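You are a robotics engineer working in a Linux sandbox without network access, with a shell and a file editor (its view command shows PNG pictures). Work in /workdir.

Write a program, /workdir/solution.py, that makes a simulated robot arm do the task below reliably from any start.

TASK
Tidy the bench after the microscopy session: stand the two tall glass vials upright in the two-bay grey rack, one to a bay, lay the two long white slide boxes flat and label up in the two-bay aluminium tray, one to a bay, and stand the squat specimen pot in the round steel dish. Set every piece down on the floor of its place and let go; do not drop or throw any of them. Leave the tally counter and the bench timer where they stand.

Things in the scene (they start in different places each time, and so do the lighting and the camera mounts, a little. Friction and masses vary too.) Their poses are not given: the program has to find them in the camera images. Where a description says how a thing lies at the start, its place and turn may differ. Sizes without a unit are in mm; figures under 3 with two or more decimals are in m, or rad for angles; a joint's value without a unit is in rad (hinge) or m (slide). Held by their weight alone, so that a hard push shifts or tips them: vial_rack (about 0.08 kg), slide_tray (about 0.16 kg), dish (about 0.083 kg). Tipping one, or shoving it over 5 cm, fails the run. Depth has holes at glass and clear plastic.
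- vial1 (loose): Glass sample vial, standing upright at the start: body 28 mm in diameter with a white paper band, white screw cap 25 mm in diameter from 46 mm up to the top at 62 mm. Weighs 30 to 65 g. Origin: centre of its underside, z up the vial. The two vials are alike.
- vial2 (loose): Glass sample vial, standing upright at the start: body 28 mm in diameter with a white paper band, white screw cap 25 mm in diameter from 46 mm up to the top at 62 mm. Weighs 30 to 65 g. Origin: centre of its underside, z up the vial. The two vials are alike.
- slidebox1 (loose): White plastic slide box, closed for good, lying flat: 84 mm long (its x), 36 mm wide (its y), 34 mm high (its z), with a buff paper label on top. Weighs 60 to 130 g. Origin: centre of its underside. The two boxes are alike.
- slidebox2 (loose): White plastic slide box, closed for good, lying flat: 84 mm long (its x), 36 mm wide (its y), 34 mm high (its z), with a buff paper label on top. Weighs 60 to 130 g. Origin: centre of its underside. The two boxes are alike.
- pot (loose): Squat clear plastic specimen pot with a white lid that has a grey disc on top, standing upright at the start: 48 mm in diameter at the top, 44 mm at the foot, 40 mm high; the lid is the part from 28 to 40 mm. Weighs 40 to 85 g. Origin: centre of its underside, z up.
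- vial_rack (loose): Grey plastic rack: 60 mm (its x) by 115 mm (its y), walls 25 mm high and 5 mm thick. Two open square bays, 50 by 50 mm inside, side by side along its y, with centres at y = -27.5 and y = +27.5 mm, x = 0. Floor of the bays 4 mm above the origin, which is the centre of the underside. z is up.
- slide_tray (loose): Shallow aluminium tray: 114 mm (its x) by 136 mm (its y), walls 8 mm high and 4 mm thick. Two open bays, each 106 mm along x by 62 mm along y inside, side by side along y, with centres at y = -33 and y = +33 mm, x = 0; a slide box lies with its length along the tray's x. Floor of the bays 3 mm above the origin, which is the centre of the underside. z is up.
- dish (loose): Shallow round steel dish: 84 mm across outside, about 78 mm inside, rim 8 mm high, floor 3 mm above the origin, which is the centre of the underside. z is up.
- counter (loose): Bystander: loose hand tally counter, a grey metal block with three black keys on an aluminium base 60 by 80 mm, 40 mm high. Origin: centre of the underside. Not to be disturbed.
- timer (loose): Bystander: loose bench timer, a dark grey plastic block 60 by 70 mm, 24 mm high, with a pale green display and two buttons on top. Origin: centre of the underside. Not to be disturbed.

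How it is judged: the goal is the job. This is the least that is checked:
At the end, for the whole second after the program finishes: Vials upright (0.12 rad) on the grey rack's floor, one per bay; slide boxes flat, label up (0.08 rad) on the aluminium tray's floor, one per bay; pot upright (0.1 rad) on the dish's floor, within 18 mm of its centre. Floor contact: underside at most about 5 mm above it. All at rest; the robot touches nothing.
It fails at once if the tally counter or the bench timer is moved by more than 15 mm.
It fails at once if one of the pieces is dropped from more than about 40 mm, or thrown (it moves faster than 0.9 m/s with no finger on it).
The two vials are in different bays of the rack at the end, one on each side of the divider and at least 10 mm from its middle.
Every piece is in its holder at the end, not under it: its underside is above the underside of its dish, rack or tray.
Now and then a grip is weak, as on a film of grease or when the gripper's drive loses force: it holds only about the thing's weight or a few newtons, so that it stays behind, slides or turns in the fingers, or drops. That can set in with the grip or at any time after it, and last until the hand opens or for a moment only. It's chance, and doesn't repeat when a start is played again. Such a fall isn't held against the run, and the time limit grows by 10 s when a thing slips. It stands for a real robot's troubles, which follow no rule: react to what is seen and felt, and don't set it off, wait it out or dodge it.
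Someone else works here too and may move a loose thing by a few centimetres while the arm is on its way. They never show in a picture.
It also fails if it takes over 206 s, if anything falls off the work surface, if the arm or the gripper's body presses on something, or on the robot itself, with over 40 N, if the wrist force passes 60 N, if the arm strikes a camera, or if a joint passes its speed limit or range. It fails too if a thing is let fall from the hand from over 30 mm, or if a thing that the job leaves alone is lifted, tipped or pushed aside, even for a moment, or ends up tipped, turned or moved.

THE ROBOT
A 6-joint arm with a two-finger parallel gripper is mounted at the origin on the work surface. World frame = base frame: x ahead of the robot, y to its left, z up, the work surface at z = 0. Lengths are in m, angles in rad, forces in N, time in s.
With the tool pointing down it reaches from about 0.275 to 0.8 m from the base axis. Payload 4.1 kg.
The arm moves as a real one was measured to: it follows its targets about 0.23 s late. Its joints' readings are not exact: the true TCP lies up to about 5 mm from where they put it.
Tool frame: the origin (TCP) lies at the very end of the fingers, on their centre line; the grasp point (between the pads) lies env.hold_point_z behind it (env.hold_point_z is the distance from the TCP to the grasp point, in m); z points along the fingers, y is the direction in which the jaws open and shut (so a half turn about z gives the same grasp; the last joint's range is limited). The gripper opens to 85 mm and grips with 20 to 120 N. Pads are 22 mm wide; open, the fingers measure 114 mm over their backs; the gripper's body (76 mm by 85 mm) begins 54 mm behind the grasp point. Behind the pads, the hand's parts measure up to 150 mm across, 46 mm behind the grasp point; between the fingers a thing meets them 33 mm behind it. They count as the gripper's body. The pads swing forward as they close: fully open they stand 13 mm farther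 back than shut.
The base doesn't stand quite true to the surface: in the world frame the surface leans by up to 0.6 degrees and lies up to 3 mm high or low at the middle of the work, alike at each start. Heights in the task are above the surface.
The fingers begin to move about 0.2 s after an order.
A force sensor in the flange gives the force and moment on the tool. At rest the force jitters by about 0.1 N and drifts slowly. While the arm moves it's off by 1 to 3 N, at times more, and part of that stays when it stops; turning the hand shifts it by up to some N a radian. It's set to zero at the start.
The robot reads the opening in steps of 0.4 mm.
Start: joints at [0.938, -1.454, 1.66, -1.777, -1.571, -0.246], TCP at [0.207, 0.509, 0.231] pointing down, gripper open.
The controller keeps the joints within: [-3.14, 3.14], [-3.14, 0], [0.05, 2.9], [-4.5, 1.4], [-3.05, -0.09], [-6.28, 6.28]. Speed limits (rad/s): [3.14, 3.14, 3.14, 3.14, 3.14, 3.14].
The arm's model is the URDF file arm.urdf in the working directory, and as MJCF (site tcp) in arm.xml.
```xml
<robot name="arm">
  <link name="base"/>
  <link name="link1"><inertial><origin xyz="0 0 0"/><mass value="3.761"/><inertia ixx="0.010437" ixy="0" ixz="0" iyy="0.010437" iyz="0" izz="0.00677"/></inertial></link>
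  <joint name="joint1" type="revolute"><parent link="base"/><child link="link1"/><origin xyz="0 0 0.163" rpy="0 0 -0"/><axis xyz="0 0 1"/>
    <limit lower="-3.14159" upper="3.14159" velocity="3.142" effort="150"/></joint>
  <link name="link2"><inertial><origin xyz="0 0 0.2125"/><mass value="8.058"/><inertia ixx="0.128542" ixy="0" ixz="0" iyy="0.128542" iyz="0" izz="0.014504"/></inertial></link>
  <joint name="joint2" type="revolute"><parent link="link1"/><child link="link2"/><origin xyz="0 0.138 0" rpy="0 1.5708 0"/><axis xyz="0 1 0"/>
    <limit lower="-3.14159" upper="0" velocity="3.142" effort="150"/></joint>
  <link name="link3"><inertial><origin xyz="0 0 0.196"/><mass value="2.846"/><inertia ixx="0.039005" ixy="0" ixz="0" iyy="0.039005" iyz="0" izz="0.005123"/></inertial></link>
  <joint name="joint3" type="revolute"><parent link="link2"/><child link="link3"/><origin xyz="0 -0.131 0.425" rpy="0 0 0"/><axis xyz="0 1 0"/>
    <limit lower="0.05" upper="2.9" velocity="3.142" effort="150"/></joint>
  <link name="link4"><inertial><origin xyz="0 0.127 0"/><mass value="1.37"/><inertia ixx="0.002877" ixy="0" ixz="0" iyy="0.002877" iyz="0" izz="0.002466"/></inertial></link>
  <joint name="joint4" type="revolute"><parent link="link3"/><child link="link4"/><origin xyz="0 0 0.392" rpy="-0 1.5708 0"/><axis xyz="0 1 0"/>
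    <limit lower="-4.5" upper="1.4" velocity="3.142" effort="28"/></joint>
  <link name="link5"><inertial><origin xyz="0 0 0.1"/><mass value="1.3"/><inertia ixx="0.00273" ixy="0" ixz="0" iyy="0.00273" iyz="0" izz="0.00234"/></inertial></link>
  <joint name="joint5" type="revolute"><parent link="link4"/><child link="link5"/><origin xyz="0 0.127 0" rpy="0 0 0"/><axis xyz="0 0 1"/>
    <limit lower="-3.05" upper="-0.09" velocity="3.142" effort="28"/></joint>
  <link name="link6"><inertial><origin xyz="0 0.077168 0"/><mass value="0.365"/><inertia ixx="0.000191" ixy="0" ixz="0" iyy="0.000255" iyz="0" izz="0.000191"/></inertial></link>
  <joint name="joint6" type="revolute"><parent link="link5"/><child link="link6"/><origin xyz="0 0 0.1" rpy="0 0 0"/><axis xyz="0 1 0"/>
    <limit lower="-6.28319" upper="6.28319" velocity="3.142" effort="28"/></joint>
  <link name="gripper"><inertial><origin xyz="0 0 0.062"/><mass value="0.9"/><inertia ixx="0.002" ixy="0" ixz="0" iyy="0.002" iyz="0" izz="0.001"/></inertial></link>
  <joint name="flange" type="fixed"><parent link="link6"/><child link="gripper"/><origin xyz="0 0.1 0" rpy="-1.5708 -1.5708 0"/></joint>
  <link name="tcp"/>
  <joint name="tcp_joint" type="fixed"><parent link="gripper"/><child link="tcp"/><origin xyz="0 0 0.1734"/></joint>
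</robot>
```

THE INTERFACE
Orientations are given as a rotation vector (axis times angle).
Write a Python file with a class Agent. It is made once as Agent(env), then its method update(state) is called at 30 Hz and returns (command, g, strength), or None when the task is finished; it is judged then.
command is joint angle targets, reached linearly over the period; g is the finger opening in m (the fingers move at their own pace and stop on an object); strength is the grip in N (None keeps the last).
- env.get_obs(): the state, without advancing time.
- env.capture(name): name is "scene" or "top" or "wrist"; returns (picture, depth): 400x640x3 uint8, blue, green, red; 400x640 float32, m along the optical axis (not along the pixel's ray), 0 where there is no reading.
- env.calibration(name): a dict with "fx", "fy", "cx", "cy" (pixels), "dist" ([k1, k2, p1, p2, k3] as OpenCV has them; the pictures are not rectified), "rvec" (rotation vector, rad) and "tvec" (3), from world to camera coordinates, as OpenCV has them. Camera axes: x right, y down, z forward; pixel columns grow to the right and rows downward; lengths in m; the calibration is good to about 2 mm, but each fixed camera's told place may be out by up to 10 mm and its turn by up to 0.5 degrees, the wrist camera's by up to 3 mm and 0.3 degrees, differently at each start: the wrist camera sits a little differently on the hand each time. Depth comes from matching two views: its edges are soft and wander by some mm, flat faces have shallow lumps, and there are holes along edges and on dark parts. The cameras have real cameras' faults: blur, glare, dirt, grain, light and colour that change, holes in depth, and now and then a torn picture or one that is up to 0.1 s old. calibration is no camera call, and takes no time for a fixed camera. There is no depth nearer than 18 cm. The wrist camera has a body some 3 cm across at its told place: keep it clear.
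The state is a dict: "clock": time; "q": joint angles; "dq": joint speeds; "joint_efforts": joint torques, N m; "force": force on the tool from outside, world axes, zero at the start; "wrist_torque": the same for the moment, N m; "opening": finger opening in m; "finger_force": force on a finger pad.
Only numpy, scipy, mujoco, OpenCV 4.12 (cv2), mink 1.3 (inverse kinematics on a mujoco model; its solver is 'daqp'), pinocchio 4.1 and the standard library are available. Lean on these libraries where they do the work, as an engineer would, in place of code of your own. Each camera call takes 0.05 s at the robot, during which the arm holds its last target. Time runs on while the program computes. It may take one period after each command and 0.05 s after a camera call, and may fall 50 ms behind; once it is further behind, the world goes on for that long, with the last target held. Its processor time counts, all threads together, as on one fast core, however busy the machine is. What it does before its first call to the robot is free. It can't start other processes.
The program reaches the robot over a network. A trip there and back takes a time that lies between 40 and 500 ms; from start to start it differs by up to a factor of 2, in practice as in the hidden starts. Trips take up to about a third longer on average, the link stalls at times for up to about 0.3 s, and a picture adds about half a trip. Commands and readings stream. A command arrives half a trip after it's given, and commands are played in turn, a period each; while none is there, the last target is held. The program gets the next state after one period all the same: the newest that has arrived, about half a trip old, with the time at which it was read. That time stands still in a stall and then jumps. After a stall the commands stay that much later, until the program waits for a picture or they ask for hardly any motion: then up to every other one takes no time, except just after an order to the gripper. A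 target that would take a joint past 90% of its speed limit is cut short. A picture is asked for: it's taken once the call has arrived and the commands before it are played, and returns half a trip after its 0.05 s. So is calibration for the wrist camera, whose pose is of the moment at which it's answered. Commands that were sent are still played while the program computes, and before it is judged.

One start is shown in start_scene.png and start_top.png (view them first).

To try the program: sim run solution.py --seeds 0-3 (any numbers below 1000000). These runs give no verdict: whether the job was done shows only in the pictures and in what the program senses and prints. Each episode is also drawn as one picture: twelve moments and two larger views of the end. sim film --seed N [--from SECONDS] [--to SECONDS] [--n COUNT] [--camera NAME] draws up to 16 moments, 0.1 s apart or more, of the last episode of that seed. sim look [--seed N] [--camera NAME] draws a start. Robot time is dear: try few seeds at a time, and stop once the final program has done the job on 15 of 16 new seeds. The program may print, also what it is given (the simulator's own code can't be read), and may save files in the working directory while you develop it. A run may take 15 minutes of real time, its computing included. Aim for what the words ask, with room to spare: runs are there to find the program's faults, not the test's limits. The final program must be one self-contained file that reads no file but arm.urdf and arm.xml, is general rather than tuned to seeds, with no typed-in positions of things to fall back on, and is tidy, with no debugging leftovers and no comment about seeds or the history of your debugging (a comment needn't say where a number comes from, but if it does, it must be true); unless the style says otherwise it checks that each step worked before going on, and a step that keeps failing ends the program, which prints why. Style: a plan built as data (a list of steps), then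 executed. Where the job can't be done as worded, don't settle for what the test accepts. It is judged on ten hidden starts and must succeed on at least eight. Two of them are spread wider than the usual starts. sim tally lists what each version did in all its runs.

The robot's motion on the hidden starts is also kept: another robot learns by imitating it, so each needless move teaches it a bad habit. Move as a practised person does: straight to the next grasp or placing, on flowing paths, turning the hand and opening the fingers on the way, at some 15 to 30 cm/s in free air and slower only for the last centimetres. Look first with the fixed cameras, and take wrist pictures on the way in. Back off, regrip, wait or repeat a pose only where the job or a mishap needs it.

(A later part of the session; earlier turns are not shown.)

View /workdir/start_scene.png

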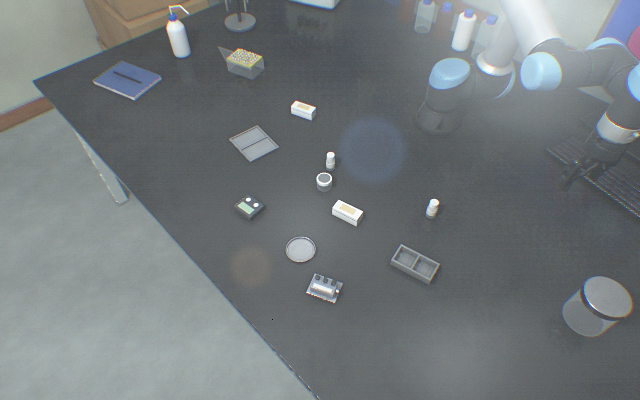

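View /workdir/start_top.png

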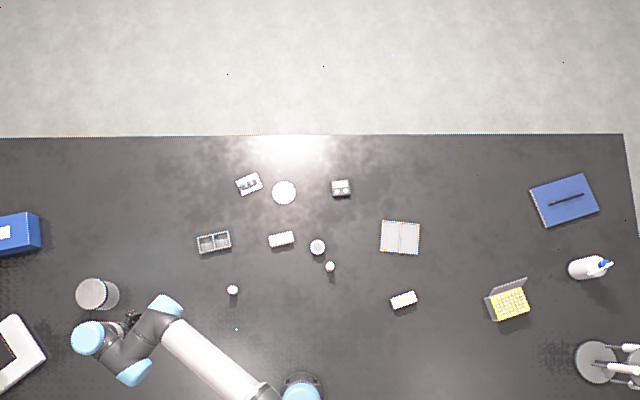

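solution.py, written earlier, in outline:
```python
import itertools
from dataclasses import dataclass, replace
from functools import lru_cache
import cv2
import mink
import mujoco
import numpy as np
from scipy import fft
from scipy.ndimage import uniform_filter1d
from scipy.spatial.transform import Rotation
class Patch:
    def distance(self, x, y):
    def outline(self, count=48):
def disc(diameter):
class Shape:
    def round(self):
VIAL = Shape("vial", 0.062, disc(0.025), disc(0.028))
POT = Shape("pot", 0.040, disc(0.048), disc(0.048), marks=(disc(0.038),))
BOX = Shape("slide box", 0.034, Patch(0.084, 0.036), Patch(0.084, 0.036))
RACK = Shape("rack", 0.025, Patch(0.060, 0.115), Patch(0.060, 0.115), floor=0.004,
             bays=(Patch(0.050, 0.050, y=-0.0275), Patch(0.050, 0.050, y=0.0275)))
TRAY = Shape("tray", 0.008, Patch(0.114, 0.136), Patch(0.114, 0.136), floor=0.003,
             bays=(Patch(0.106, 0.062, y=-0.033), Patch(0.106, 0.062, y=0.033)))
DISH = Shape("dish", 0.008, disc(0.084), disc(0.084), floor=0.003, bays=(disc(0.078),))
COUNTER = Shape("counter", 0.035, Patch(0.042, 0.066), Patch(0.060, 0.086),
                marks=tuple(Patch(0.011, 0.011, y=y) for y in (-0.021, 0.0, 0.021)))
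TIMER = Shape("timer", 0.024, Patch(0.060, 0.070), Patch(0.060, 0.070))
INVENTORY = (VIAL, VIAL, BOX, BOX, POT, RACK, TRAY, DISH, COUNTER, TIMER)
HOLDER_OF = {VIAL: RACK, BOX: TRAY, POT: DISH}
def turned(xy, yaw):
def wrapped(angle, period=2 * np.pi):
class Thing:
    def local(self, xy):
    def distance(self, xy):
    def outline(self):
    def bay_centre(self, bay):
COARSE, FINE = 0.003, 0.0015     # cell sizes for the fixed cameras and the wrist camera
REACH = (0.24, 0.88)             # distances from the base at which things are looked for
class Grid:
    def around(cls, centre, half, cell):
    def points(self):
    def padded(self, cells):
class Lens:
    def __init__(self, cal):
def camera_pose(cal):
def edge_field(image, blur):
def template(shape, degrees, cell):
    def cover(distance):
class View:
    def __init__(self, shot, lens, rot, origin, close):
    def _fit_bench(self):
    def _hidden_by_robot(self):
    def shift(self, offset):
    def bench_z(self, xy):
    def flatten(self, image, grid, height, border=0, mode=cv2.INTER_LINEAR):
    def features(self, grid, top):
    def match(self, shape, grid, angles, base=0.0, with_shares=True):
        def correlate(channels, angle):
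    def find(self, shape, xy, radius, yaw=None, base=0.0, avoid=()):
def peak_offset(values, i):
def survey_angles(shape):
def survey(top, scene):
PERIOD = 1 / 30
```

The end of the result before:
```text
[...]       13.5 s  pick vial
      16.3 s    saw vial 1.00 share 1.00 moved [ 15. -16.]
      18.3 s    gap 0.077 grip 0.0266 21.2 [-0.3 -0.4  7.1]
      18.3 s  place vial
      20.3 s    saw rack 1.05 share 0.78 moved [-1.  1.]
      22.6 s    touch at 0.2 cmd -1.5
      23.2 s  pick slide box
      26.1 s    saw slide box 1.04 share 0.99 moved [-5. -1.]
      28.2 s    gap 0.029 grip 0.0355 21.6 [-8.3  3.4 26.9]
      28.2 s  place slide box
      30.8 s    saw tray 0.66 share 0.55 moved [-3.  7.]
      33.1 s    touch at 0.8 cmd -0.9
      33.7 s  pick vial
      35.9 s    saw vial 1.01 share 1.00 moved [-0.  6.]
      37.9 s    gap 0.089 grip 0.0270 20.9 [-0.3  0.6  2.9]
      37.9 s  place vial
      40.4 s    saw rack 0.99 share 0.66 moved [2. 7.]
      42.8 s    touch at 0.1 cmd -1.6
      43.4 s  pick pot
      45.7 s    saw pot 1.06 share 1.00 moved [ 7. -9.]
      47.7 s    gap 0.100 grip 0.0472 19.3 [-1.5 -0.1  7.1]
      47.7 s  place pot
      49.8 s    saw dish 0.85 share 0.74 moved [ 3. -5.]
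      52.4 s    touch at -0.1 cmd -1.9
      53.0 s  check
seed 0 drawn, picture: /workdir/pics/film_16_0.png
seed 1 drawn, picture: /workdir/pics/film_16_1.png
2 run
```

View /workdir/pics/film_16_1.png

```bash
cd /workdir; cat > rv.py <<'E'
import pickle,sys,numpy as np,cv2
from solution import *
np.set_printoptions(precision=4,suppress=True,linewidth=200)
arm=Arm()
def load(i): return pickle.load(open(f'data/r{i}.pkl','rb'))
def view(d,s):
    if s['n']!='wrist': return View(s['shot'],Lens(d['cals'][s['n']]),*camera_pose(d['cals'][s['n']]),False)
    rot,p=arm.forward(s['q']);m=d['mount'];return View(s['shot'],Lens(d['cals']['wrist']),rot@m[0],p+rot@m[1],True)
def hcol(z,valid,lo=-.005,hi=.065):
    h=cv2.applyColorMap(np.clip((z-lo)/(hi-lo)*255,0,255).astype(np.uint8),cv2.COLORMAP_TURBO); h[~valid]=0; return h
def sheet(T,n=3,f='a.png'):
    T=T+[T[0]*0]*(-len(T)%n); cv2.imwrite(f,np.vstack([np.hstack(T[i:i+n]) for i in range(0,len(T),n)]))
def trace(d,a,b,k=1):
    for st,pose,g,h in d['log'][::k]:
        if a<=st['clock']<=b: print(round(st['clock'],2),pose,arm.forward(st['q'])[1],st['force'].round(1),round(g,4),round(st['opening'],4),round(st['finger_force'],1))
if __name__=='__main__':
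    d=load(sys.argv[1]);a,b=(float(x) for x in sys.argv[2:4]) if len(sys.argv)>2 else (0,999);T=[]
    for s in d['shots']:
        if s['n']=='wrist' and a<=s['st']['clock']<=b:
            im=s['shot'][0].copy();cv2.putText(im,f"{s['st']['clock']:.1f}",(5,20),0,.6,(0,0,255),2);T.append(im)
            if len(sys.argv)>4: v=view(d,s);T.append(hcol(v.height,v.valid))
    sheet(T,2 if len(sys.argv)>4 else 3)
E
python rv.py 1ed1; python -c "
from rv import *
d=load('1ed1');trace(d,5.2,7,2);print();trace(d,11.5,14,2)
for s in d['shots']: print(s['n'],((arm.forward(s['q'])[1]-arm.forward(s['st']['q'])[1])*1e3).round(1))"
```

View /workdir/a.png

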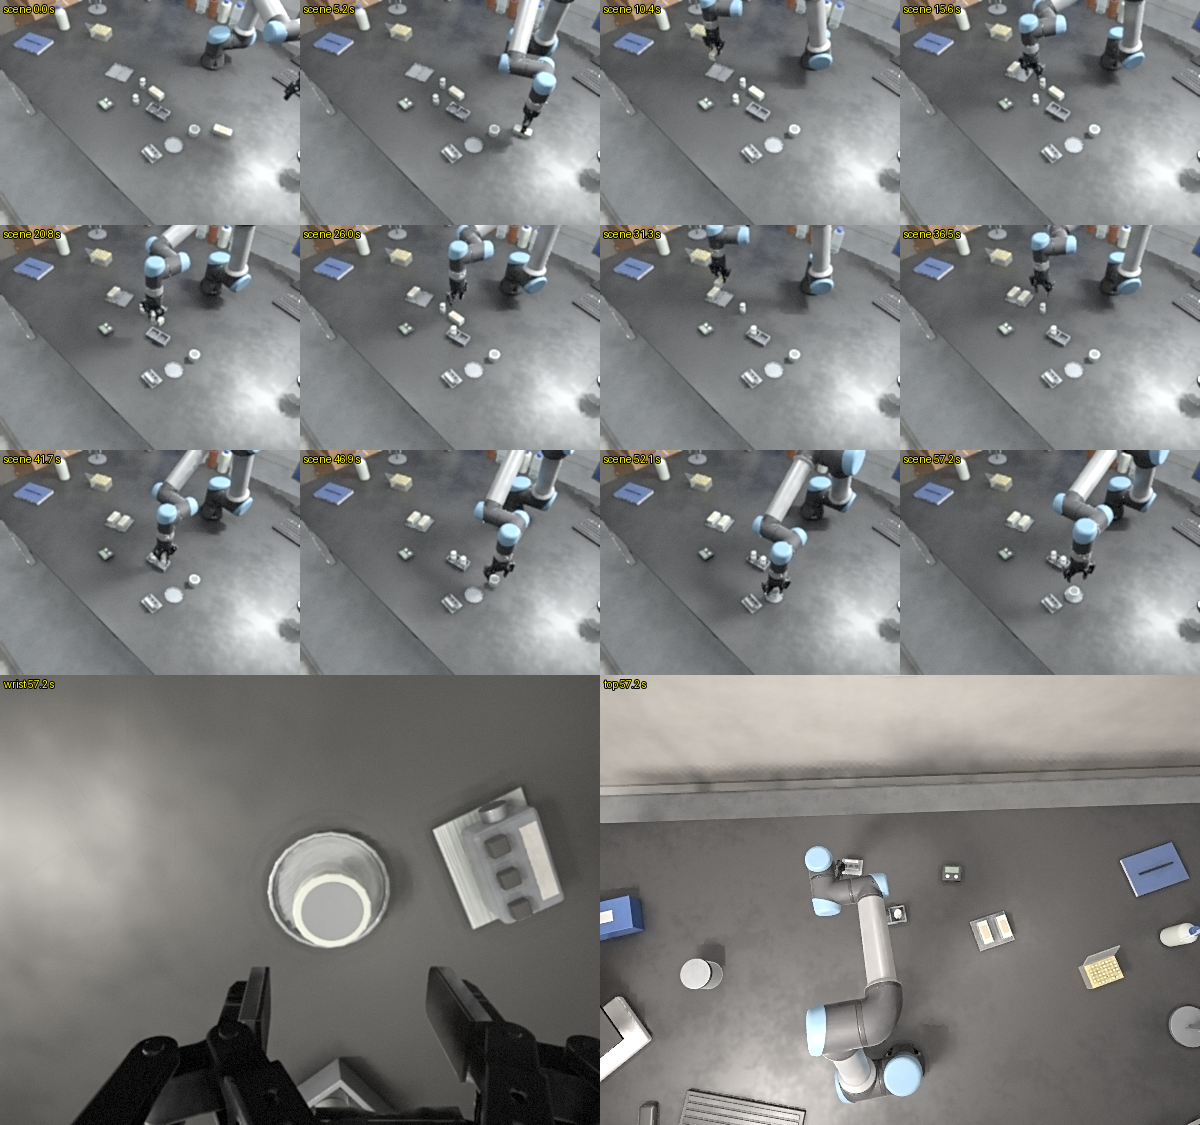

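```text
5.26 [0.4107 0.3458 0.0156 1.8879 0.    ] [0.411  0.3464 0.0462] [ 2.2  4.1 -1.7] 0.062 0.0621 0.0
5.31 [0.4107 0.3458 0.0156 1.8879 0.    ] [0.4109 0.3462 0.0402] [ 1.9  3.7 -0.2] 0.0 0.0621 0.0
5.39 [0.4107 0.3458 0.0156 1.8879 0.    ] [0.4109 0.346  0.0323] [ 1.9  3.1 -0.8] 0.0 0.0621 0.0
5.45 [0.4107 0.3458 0.0156 1.8879 0.    ] [0.4108 0.3459 0.0281] [ 2.1  3.  -0.3] 0.0 0.0621 0.0
5.53 [0.4107 0.3458 0.0156 1.8879 0.    ] [0.4108 0.3459 0.024 ] [2.7 3.5 0.5] 0.0 0.0621 0.0
5.59 [0.4107 0.3458 0.0156 1.8879 0.    ] [0.4108 0.3458 0.0212] [ 1.9  3.8 -0.2] 0.0 0.0621 0.0
5.66 [0.4107 0.3458 0.0156 1.8879 0.    ] [0.4107 0.3458 0.0192] [ 1.9  3.5 -0. ] 0.0 0.0621 0.0
5.72 [0.4107 0.3458 0.0156 1.8879 0.    ] [0.4107 0.3458 0.0178] [2.  3.4 0.1] 0.0 0.0621 0.0
5.78 [0.4107 0.3458 0.0156 1.8879 0.    ] [0.4107 0.3458 0.017 ] [2.  3.5 0.3] 0.0 0.0621 0.0
5.86 [0.4107 0.3458 0.0156 1.8879 0.    ] [0.4107 0.3458 0.0163] [2.2 3.  0. ] 0.0 0.0621 0.0
5.92 [0.4107 0.3458 0.0156 1.8879 0.    ] [0.4107 0.3458 0.016 ] [ 1.8  3.6 -0.1] 0.0 0.055 0.0
5.98 [0.4107 0.3458 0.0156 1.8879 0.    ] [0.4107 0.3458 0.0159] [1.4 3.2 0.2] 0.0 0.0465 0.0
6.06 [0.4107 0.3458 0.0157 1.8879 0.    ] [0.4108 0.3458 0.0158] [-4.2 -0.  24.4] 0.0 0.0355 21.8
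6.12 [0.4107 0.3458 0.0167 1.8879 0.    ] [0.4109 0.3459 0.0159] [1.7 3.2 3.8] 0.0 0.0355 21.3
6.18 [0.4107 0.3458 0.0199 1.8879 0.    ] [0.4109 0.3459 0.0159] [1.3 3.  4.4] 0.0 0.0355 21.4
6.26 [0.4107 0.3458 0.0261 1.8879 0.    ] [0.4109 0.3459 0.0159] [1.  3.1 4.5] 0.0 0.0355 21.4
6.31 [0.4107 0.3458 0.0354 1.8879 0.    ] [0.4109 0.3459 0.0159] [1.2 2.9 4.9] 0.0 0.0355 21.4
6.39 [0.4107 0.3458 0.0479 1.8879 0.    ] [0.4109 0.3459 0.0159] [0.9 2.9 5. ] 0.0 0.0355 21.4
6.46 [0.4107 0.3458 0.0634 1.8879 0.    ] [0.4109 0.3459 0.0159] [0.7 3.  5. ] 0.0 0.0355 21.4
6.53 [0.4108 0.345  0.0808 1.8902 0.    ] [0.4109 0.3459 0.0159] [1.9 3.2 3.1] 0.0 0.0355 21.2
6.58 [0.4113 0.3392 0.097  1.9061 0.    ] [0.4108 0.3458 0.016 ] [ 2.   3.5 -1. ] 0.0 0.0355 20.8
6.66 [0.4123 0.3268 0.1092 1.9398 0.    ] [0.4106 0.3457 0.0169] [ 2.   3.5 -1.4] 0.0 0.0355 20.8
6.72 [0.4137 0.3102 0.1173 1.9847 0.    ] [0.4106 0.3457 0.0194] [ 2.2  2.7 -1.5] 0.0 0.0355 20.8
6.79 [0.4152 0.2926 0.1231 2.0321 0.    ] [0.4106 0.3457 0.024 ] [ 2.2  3.5 -2.9] 0.0 0.0355 20.8
6.86 [0.4167 0.2746 0.1278 2.0802 0.    ] [0.4106 0.3457 0.0311] [ 2.9  4.2 -2.3] 0.0 0.0355 20.8
6.92 [0.4182 0.2564 0.1316 2.1286 0.    ] [0.4108 0.3458 0.0408] [ 1.7  4.  -2.3] 0.0 0.0355 20.8
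6.97 [0.4197 0.2381 0.1348 2.177  0.    ] [0.411  0.3458 0.0499] [ 1.5  4.4 -1.6] 0.0 0.0355 20.8

11.54 [ 0.4825 -0.3859  0.0179  3.4215  0.    ] [ 0.4824 -0.3858  0.0374] [-2.4  9.7 -1.1] 0.0 0.0355 20.8
11.61 [ 0.4825 -0.3859  0.0177  3.4215  0.    ] [ 0.4824 -0.3858  0.0321] [-2.3  9.7 -1.3] 0.0 0.0355 20.8
11.67 [ 0.4825 -0.3859  0.0175  3.4215  0.    ] [ 0.4824 -0.3858  0.0285] [-2.1  8.6 -1.4] 0.0 0.0355 20.8
11.74 [ 0.4825 -0.3859  0.0173  3.4215  0.    ] [ 0.4824 -0.3858  0.0248] [-1.   9.6 -1. ] 0.0 0.0355 20.8
11.81 [ 0.4825 -0.3859  0.0171  3.4215  0.    ] [ 0.4824 -0.3858  0.0224] [-1.9  9.5 -1.1] 0.0 0.0355 20.8
11.88 [ 0.4825 -0.3859  0.0169  3.4215  0.    ] [ 0.4824 -0.3858  0.0207] [-1.7  9.3 -0.8] 0.0 0.0355 20.8
11.94 [ 0.4825 -0.3859  0.0167  3.4215  0.    ] [ 0.4824 -0.3858  0.0196] [-1.3  9.2 -0.7] 0.0 0.0355 20.8
12.01 [ 0.4825 -0.3859  0.0165  3.4215  0.    ] [ 0.4824 -0.3858  0.0189] [-1.1  9.1 -0.8] 0.0 0.0355 20.8
12.07 [ 0.4825 -0.3859  0.0163  3.4215  0.    ] [ 0.4824 -0.3858  0.0184] [-1.3  9.4 -0.8] 0.0 0.0355 20.8
12.14 [ 0.4825 -0.3859  0.0161  3.4215  0.    ] [ 0.4824 -0.3858  0.018 ] [-1.5  9.5 -0.7] 0.0 0.0355 20.8
12.19 [ 0.4825 -0.3859  0.0159  3.4215  0.    ] [ 0.4824 -0.3858  0.0178] [-1.5  9.6 -0.6] 0.0 0.0355 20.8
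12.27 [ 0.4825 -0.3859  0.0157  3.4215  0.    ] [ 0.4824 -0.3858  0.0175] [-1.5  9.6 -0.8] 0.0 0.0355 20.8
12.34 [ 0.4825 -0.3859  0.0155  3.4215  0.    ] [ 0.4824 -0.3858  0.0172] [-1.4  9.3 -0.6] 0.0 0.0355 20.8
12.41 [ 0.4825 -0.3859  0.0153  3.4215  0.    ] [ 0.4824 -0.3858  0.017 ] [-1.8  9.4 -0.2] 0.0 0.0355 20.8
12.47 [ 0.4825 -0.3859  0.0151  3.4215  0.    ] [ 0.4824 -0.3858  0.0168] [-1.7  9.5 -0.1] 0.0 0.0355 20.8
12.54 [ 0.4825 -0.3859  0.0149  3.4215  0.    ] [ 0.4824 -0.3858  0.0166] [-1.8  9.6 -0.1] 0.0 0.0355 20.8
12.61 [ 0.4825 -0.3859  0.0147  3.4215  0.    ] [ 0.4824 -0.3858  0.0164] [-1.7 10.   0.1] 0.0 0.0355 20.8
12.68 [ 0.4825 -0.3859  0.0145  3.4215  0.    ] [ 0.4824 -0.3858  0.0162] [-1.6 10.1  0.3] 0.0 0.0355 20.8
12.74 [ 0.4825 -0.3859  0.0143  3.4215  0.    ] [ 0.4824 -0.3858  0.016 ] [-2.   9.7  0.4] 0.0 0.0355 20.8
12.81 [ 0.4825 -0.3859  0.0141  3.4215  0.    ] [ 0.4824 -0.3858  0.0158] [-2.3 10.2  0.9] 0.0 0.0355 20.9
12.88 [ 0.4825 -0.3859  0.0139  3.4215  0.    ] [ 0.4825 -0.3859  0.0157] [-2.3 10.3  1.8] 0.0 0.0355 21.0
12.93 [ 0.4825 -0.3859  0.0156  3.4215  0.    ] [ 0.4825 -0.3859  0.0156] [-2.5 10.4  2.6] 0.048 0.0355 21.1
13.01 [ 0.4825 -0.3859  0.0156  3.4215  0.    ] [ 0.4825 -0.3859  0.0155] [-2.8  9.9  3.9] 0.048 0.0355 21.3
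13.07 [ 0.4825 -0.3859  0.0156  3.4215  0.    ] [ 0.4825 -0.386   0.0153] [-3.1 10.6  5. ] 0.048 0.0355 21.4
13.14 [ 0.4825 -0.3859  0.0156  3.4215  0.    ] [ 0.4826 -0.386   0.0153] [-3.3 10.4  6.3] 0.048 0.0355 21.5
13.2 [ 0.4825 -0.3859  0.0156  3.4215  0.    ] [ 0.4826 -0.3861  0.0152] [-3.9 10.3  7.2] 0.048 0.0355 21.6
13.28 [ 0.4825 -0.3859  0.0156  3.4215  0.    ] [ 0.4826 -0.3862  0.015 ] [-4.  10.8  8.4] 0.048 0.0355 21.8
13.34 [ 0.4825 -0.3859  0.0156  3.4215  0.    ] [ 0.4827 -0.3862  0.015 ] [-4.  11.1  9.8] 0.048 0.0355 21.9
13.41 [ 0.4825 -0.3859  0.0156  3.4215  0.    ] [ 0.4827 -0.3862  0.0151] [-2.4  9.8  6.5] 0.048 0.0355 21.5
13.47 [ 0.4825 -0.3859  0.0156  3.4215  0.    ] [ 0.4827 -0.3862  0.0153] [-0.5  9.3  4. ] 0.048 0.0355 21.2
13.54 [ 0.4825 -0.3859  0.0157  3.4215  0.    ] [ 0.4825 -0.3859  0.0152] [-1.4 10.   0.6] 0.048 0.0426 0.0
13.6 [ 0.4825 -0.3859  0.0167  3.4215  0.    ] [ 0.4825 -0.3859  0.0153] [-1.3  9.8  0.5] 0.048 0.0479 0.0
13.68 [ 0.4825 -0.3859  0.0199  3.4215  0.    ] [ 0.4825 -0.3859  0.0154] [-1.4  9.7  0.4] 0.048 0.0479 0.0
13.74 [ 0.4825 -0.3859  0.0261  3.4215  0.    ] [ 0.4825 -0.3859  0.0155] [-1.2  9.8  0.4] 0.048 0.0479 0.0
13.81 [ 0.4825 -0.3859  0.0354  3.4215  0.    ] [ 0.4825 -0.3859  0.0155] [-1.3  9.9  0. ] 0.048 0.0479 0.0
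13.88 [ 0.4825 -0.3859  0.0479  3.4215  0.    ] [ 0.4825 -0.3859  0.0156] [-1.2  9.9  0.2] 0.048 0.0479 0.0
13.94 [ 0.4825 -0.3858  0.0634  3.4215  0.    ] [ 0.4825 -0.3858  0.0156] [-1.3 10.  -0.1] 0.048 0.0479 0.0
top [0. 0. 0.]
scene [-0.  0. -0.]
wrist [ 0.3 -0.2 -0.3]
wrist [ 0.1 -0.6  0. ]
wrist [ 0.1  0.4 -0.1]
wrist [-0.1  0.4 -0.1]
wrist [-0.2 -0.1 -0.1]
wrist [ 0.1 -0.5 -0. ]
wrist [-0.   0.4 -0.1]
wrist [ 0.1  0.3 -0.1]
wrist [-0.1  0.5 -0.1]
wrist [ 0.4 -0.1 -0. ]
wrist [-0.  -0.   0.4]
top [-0. -0. -0.]
scene [-0. -0.  0.]
```

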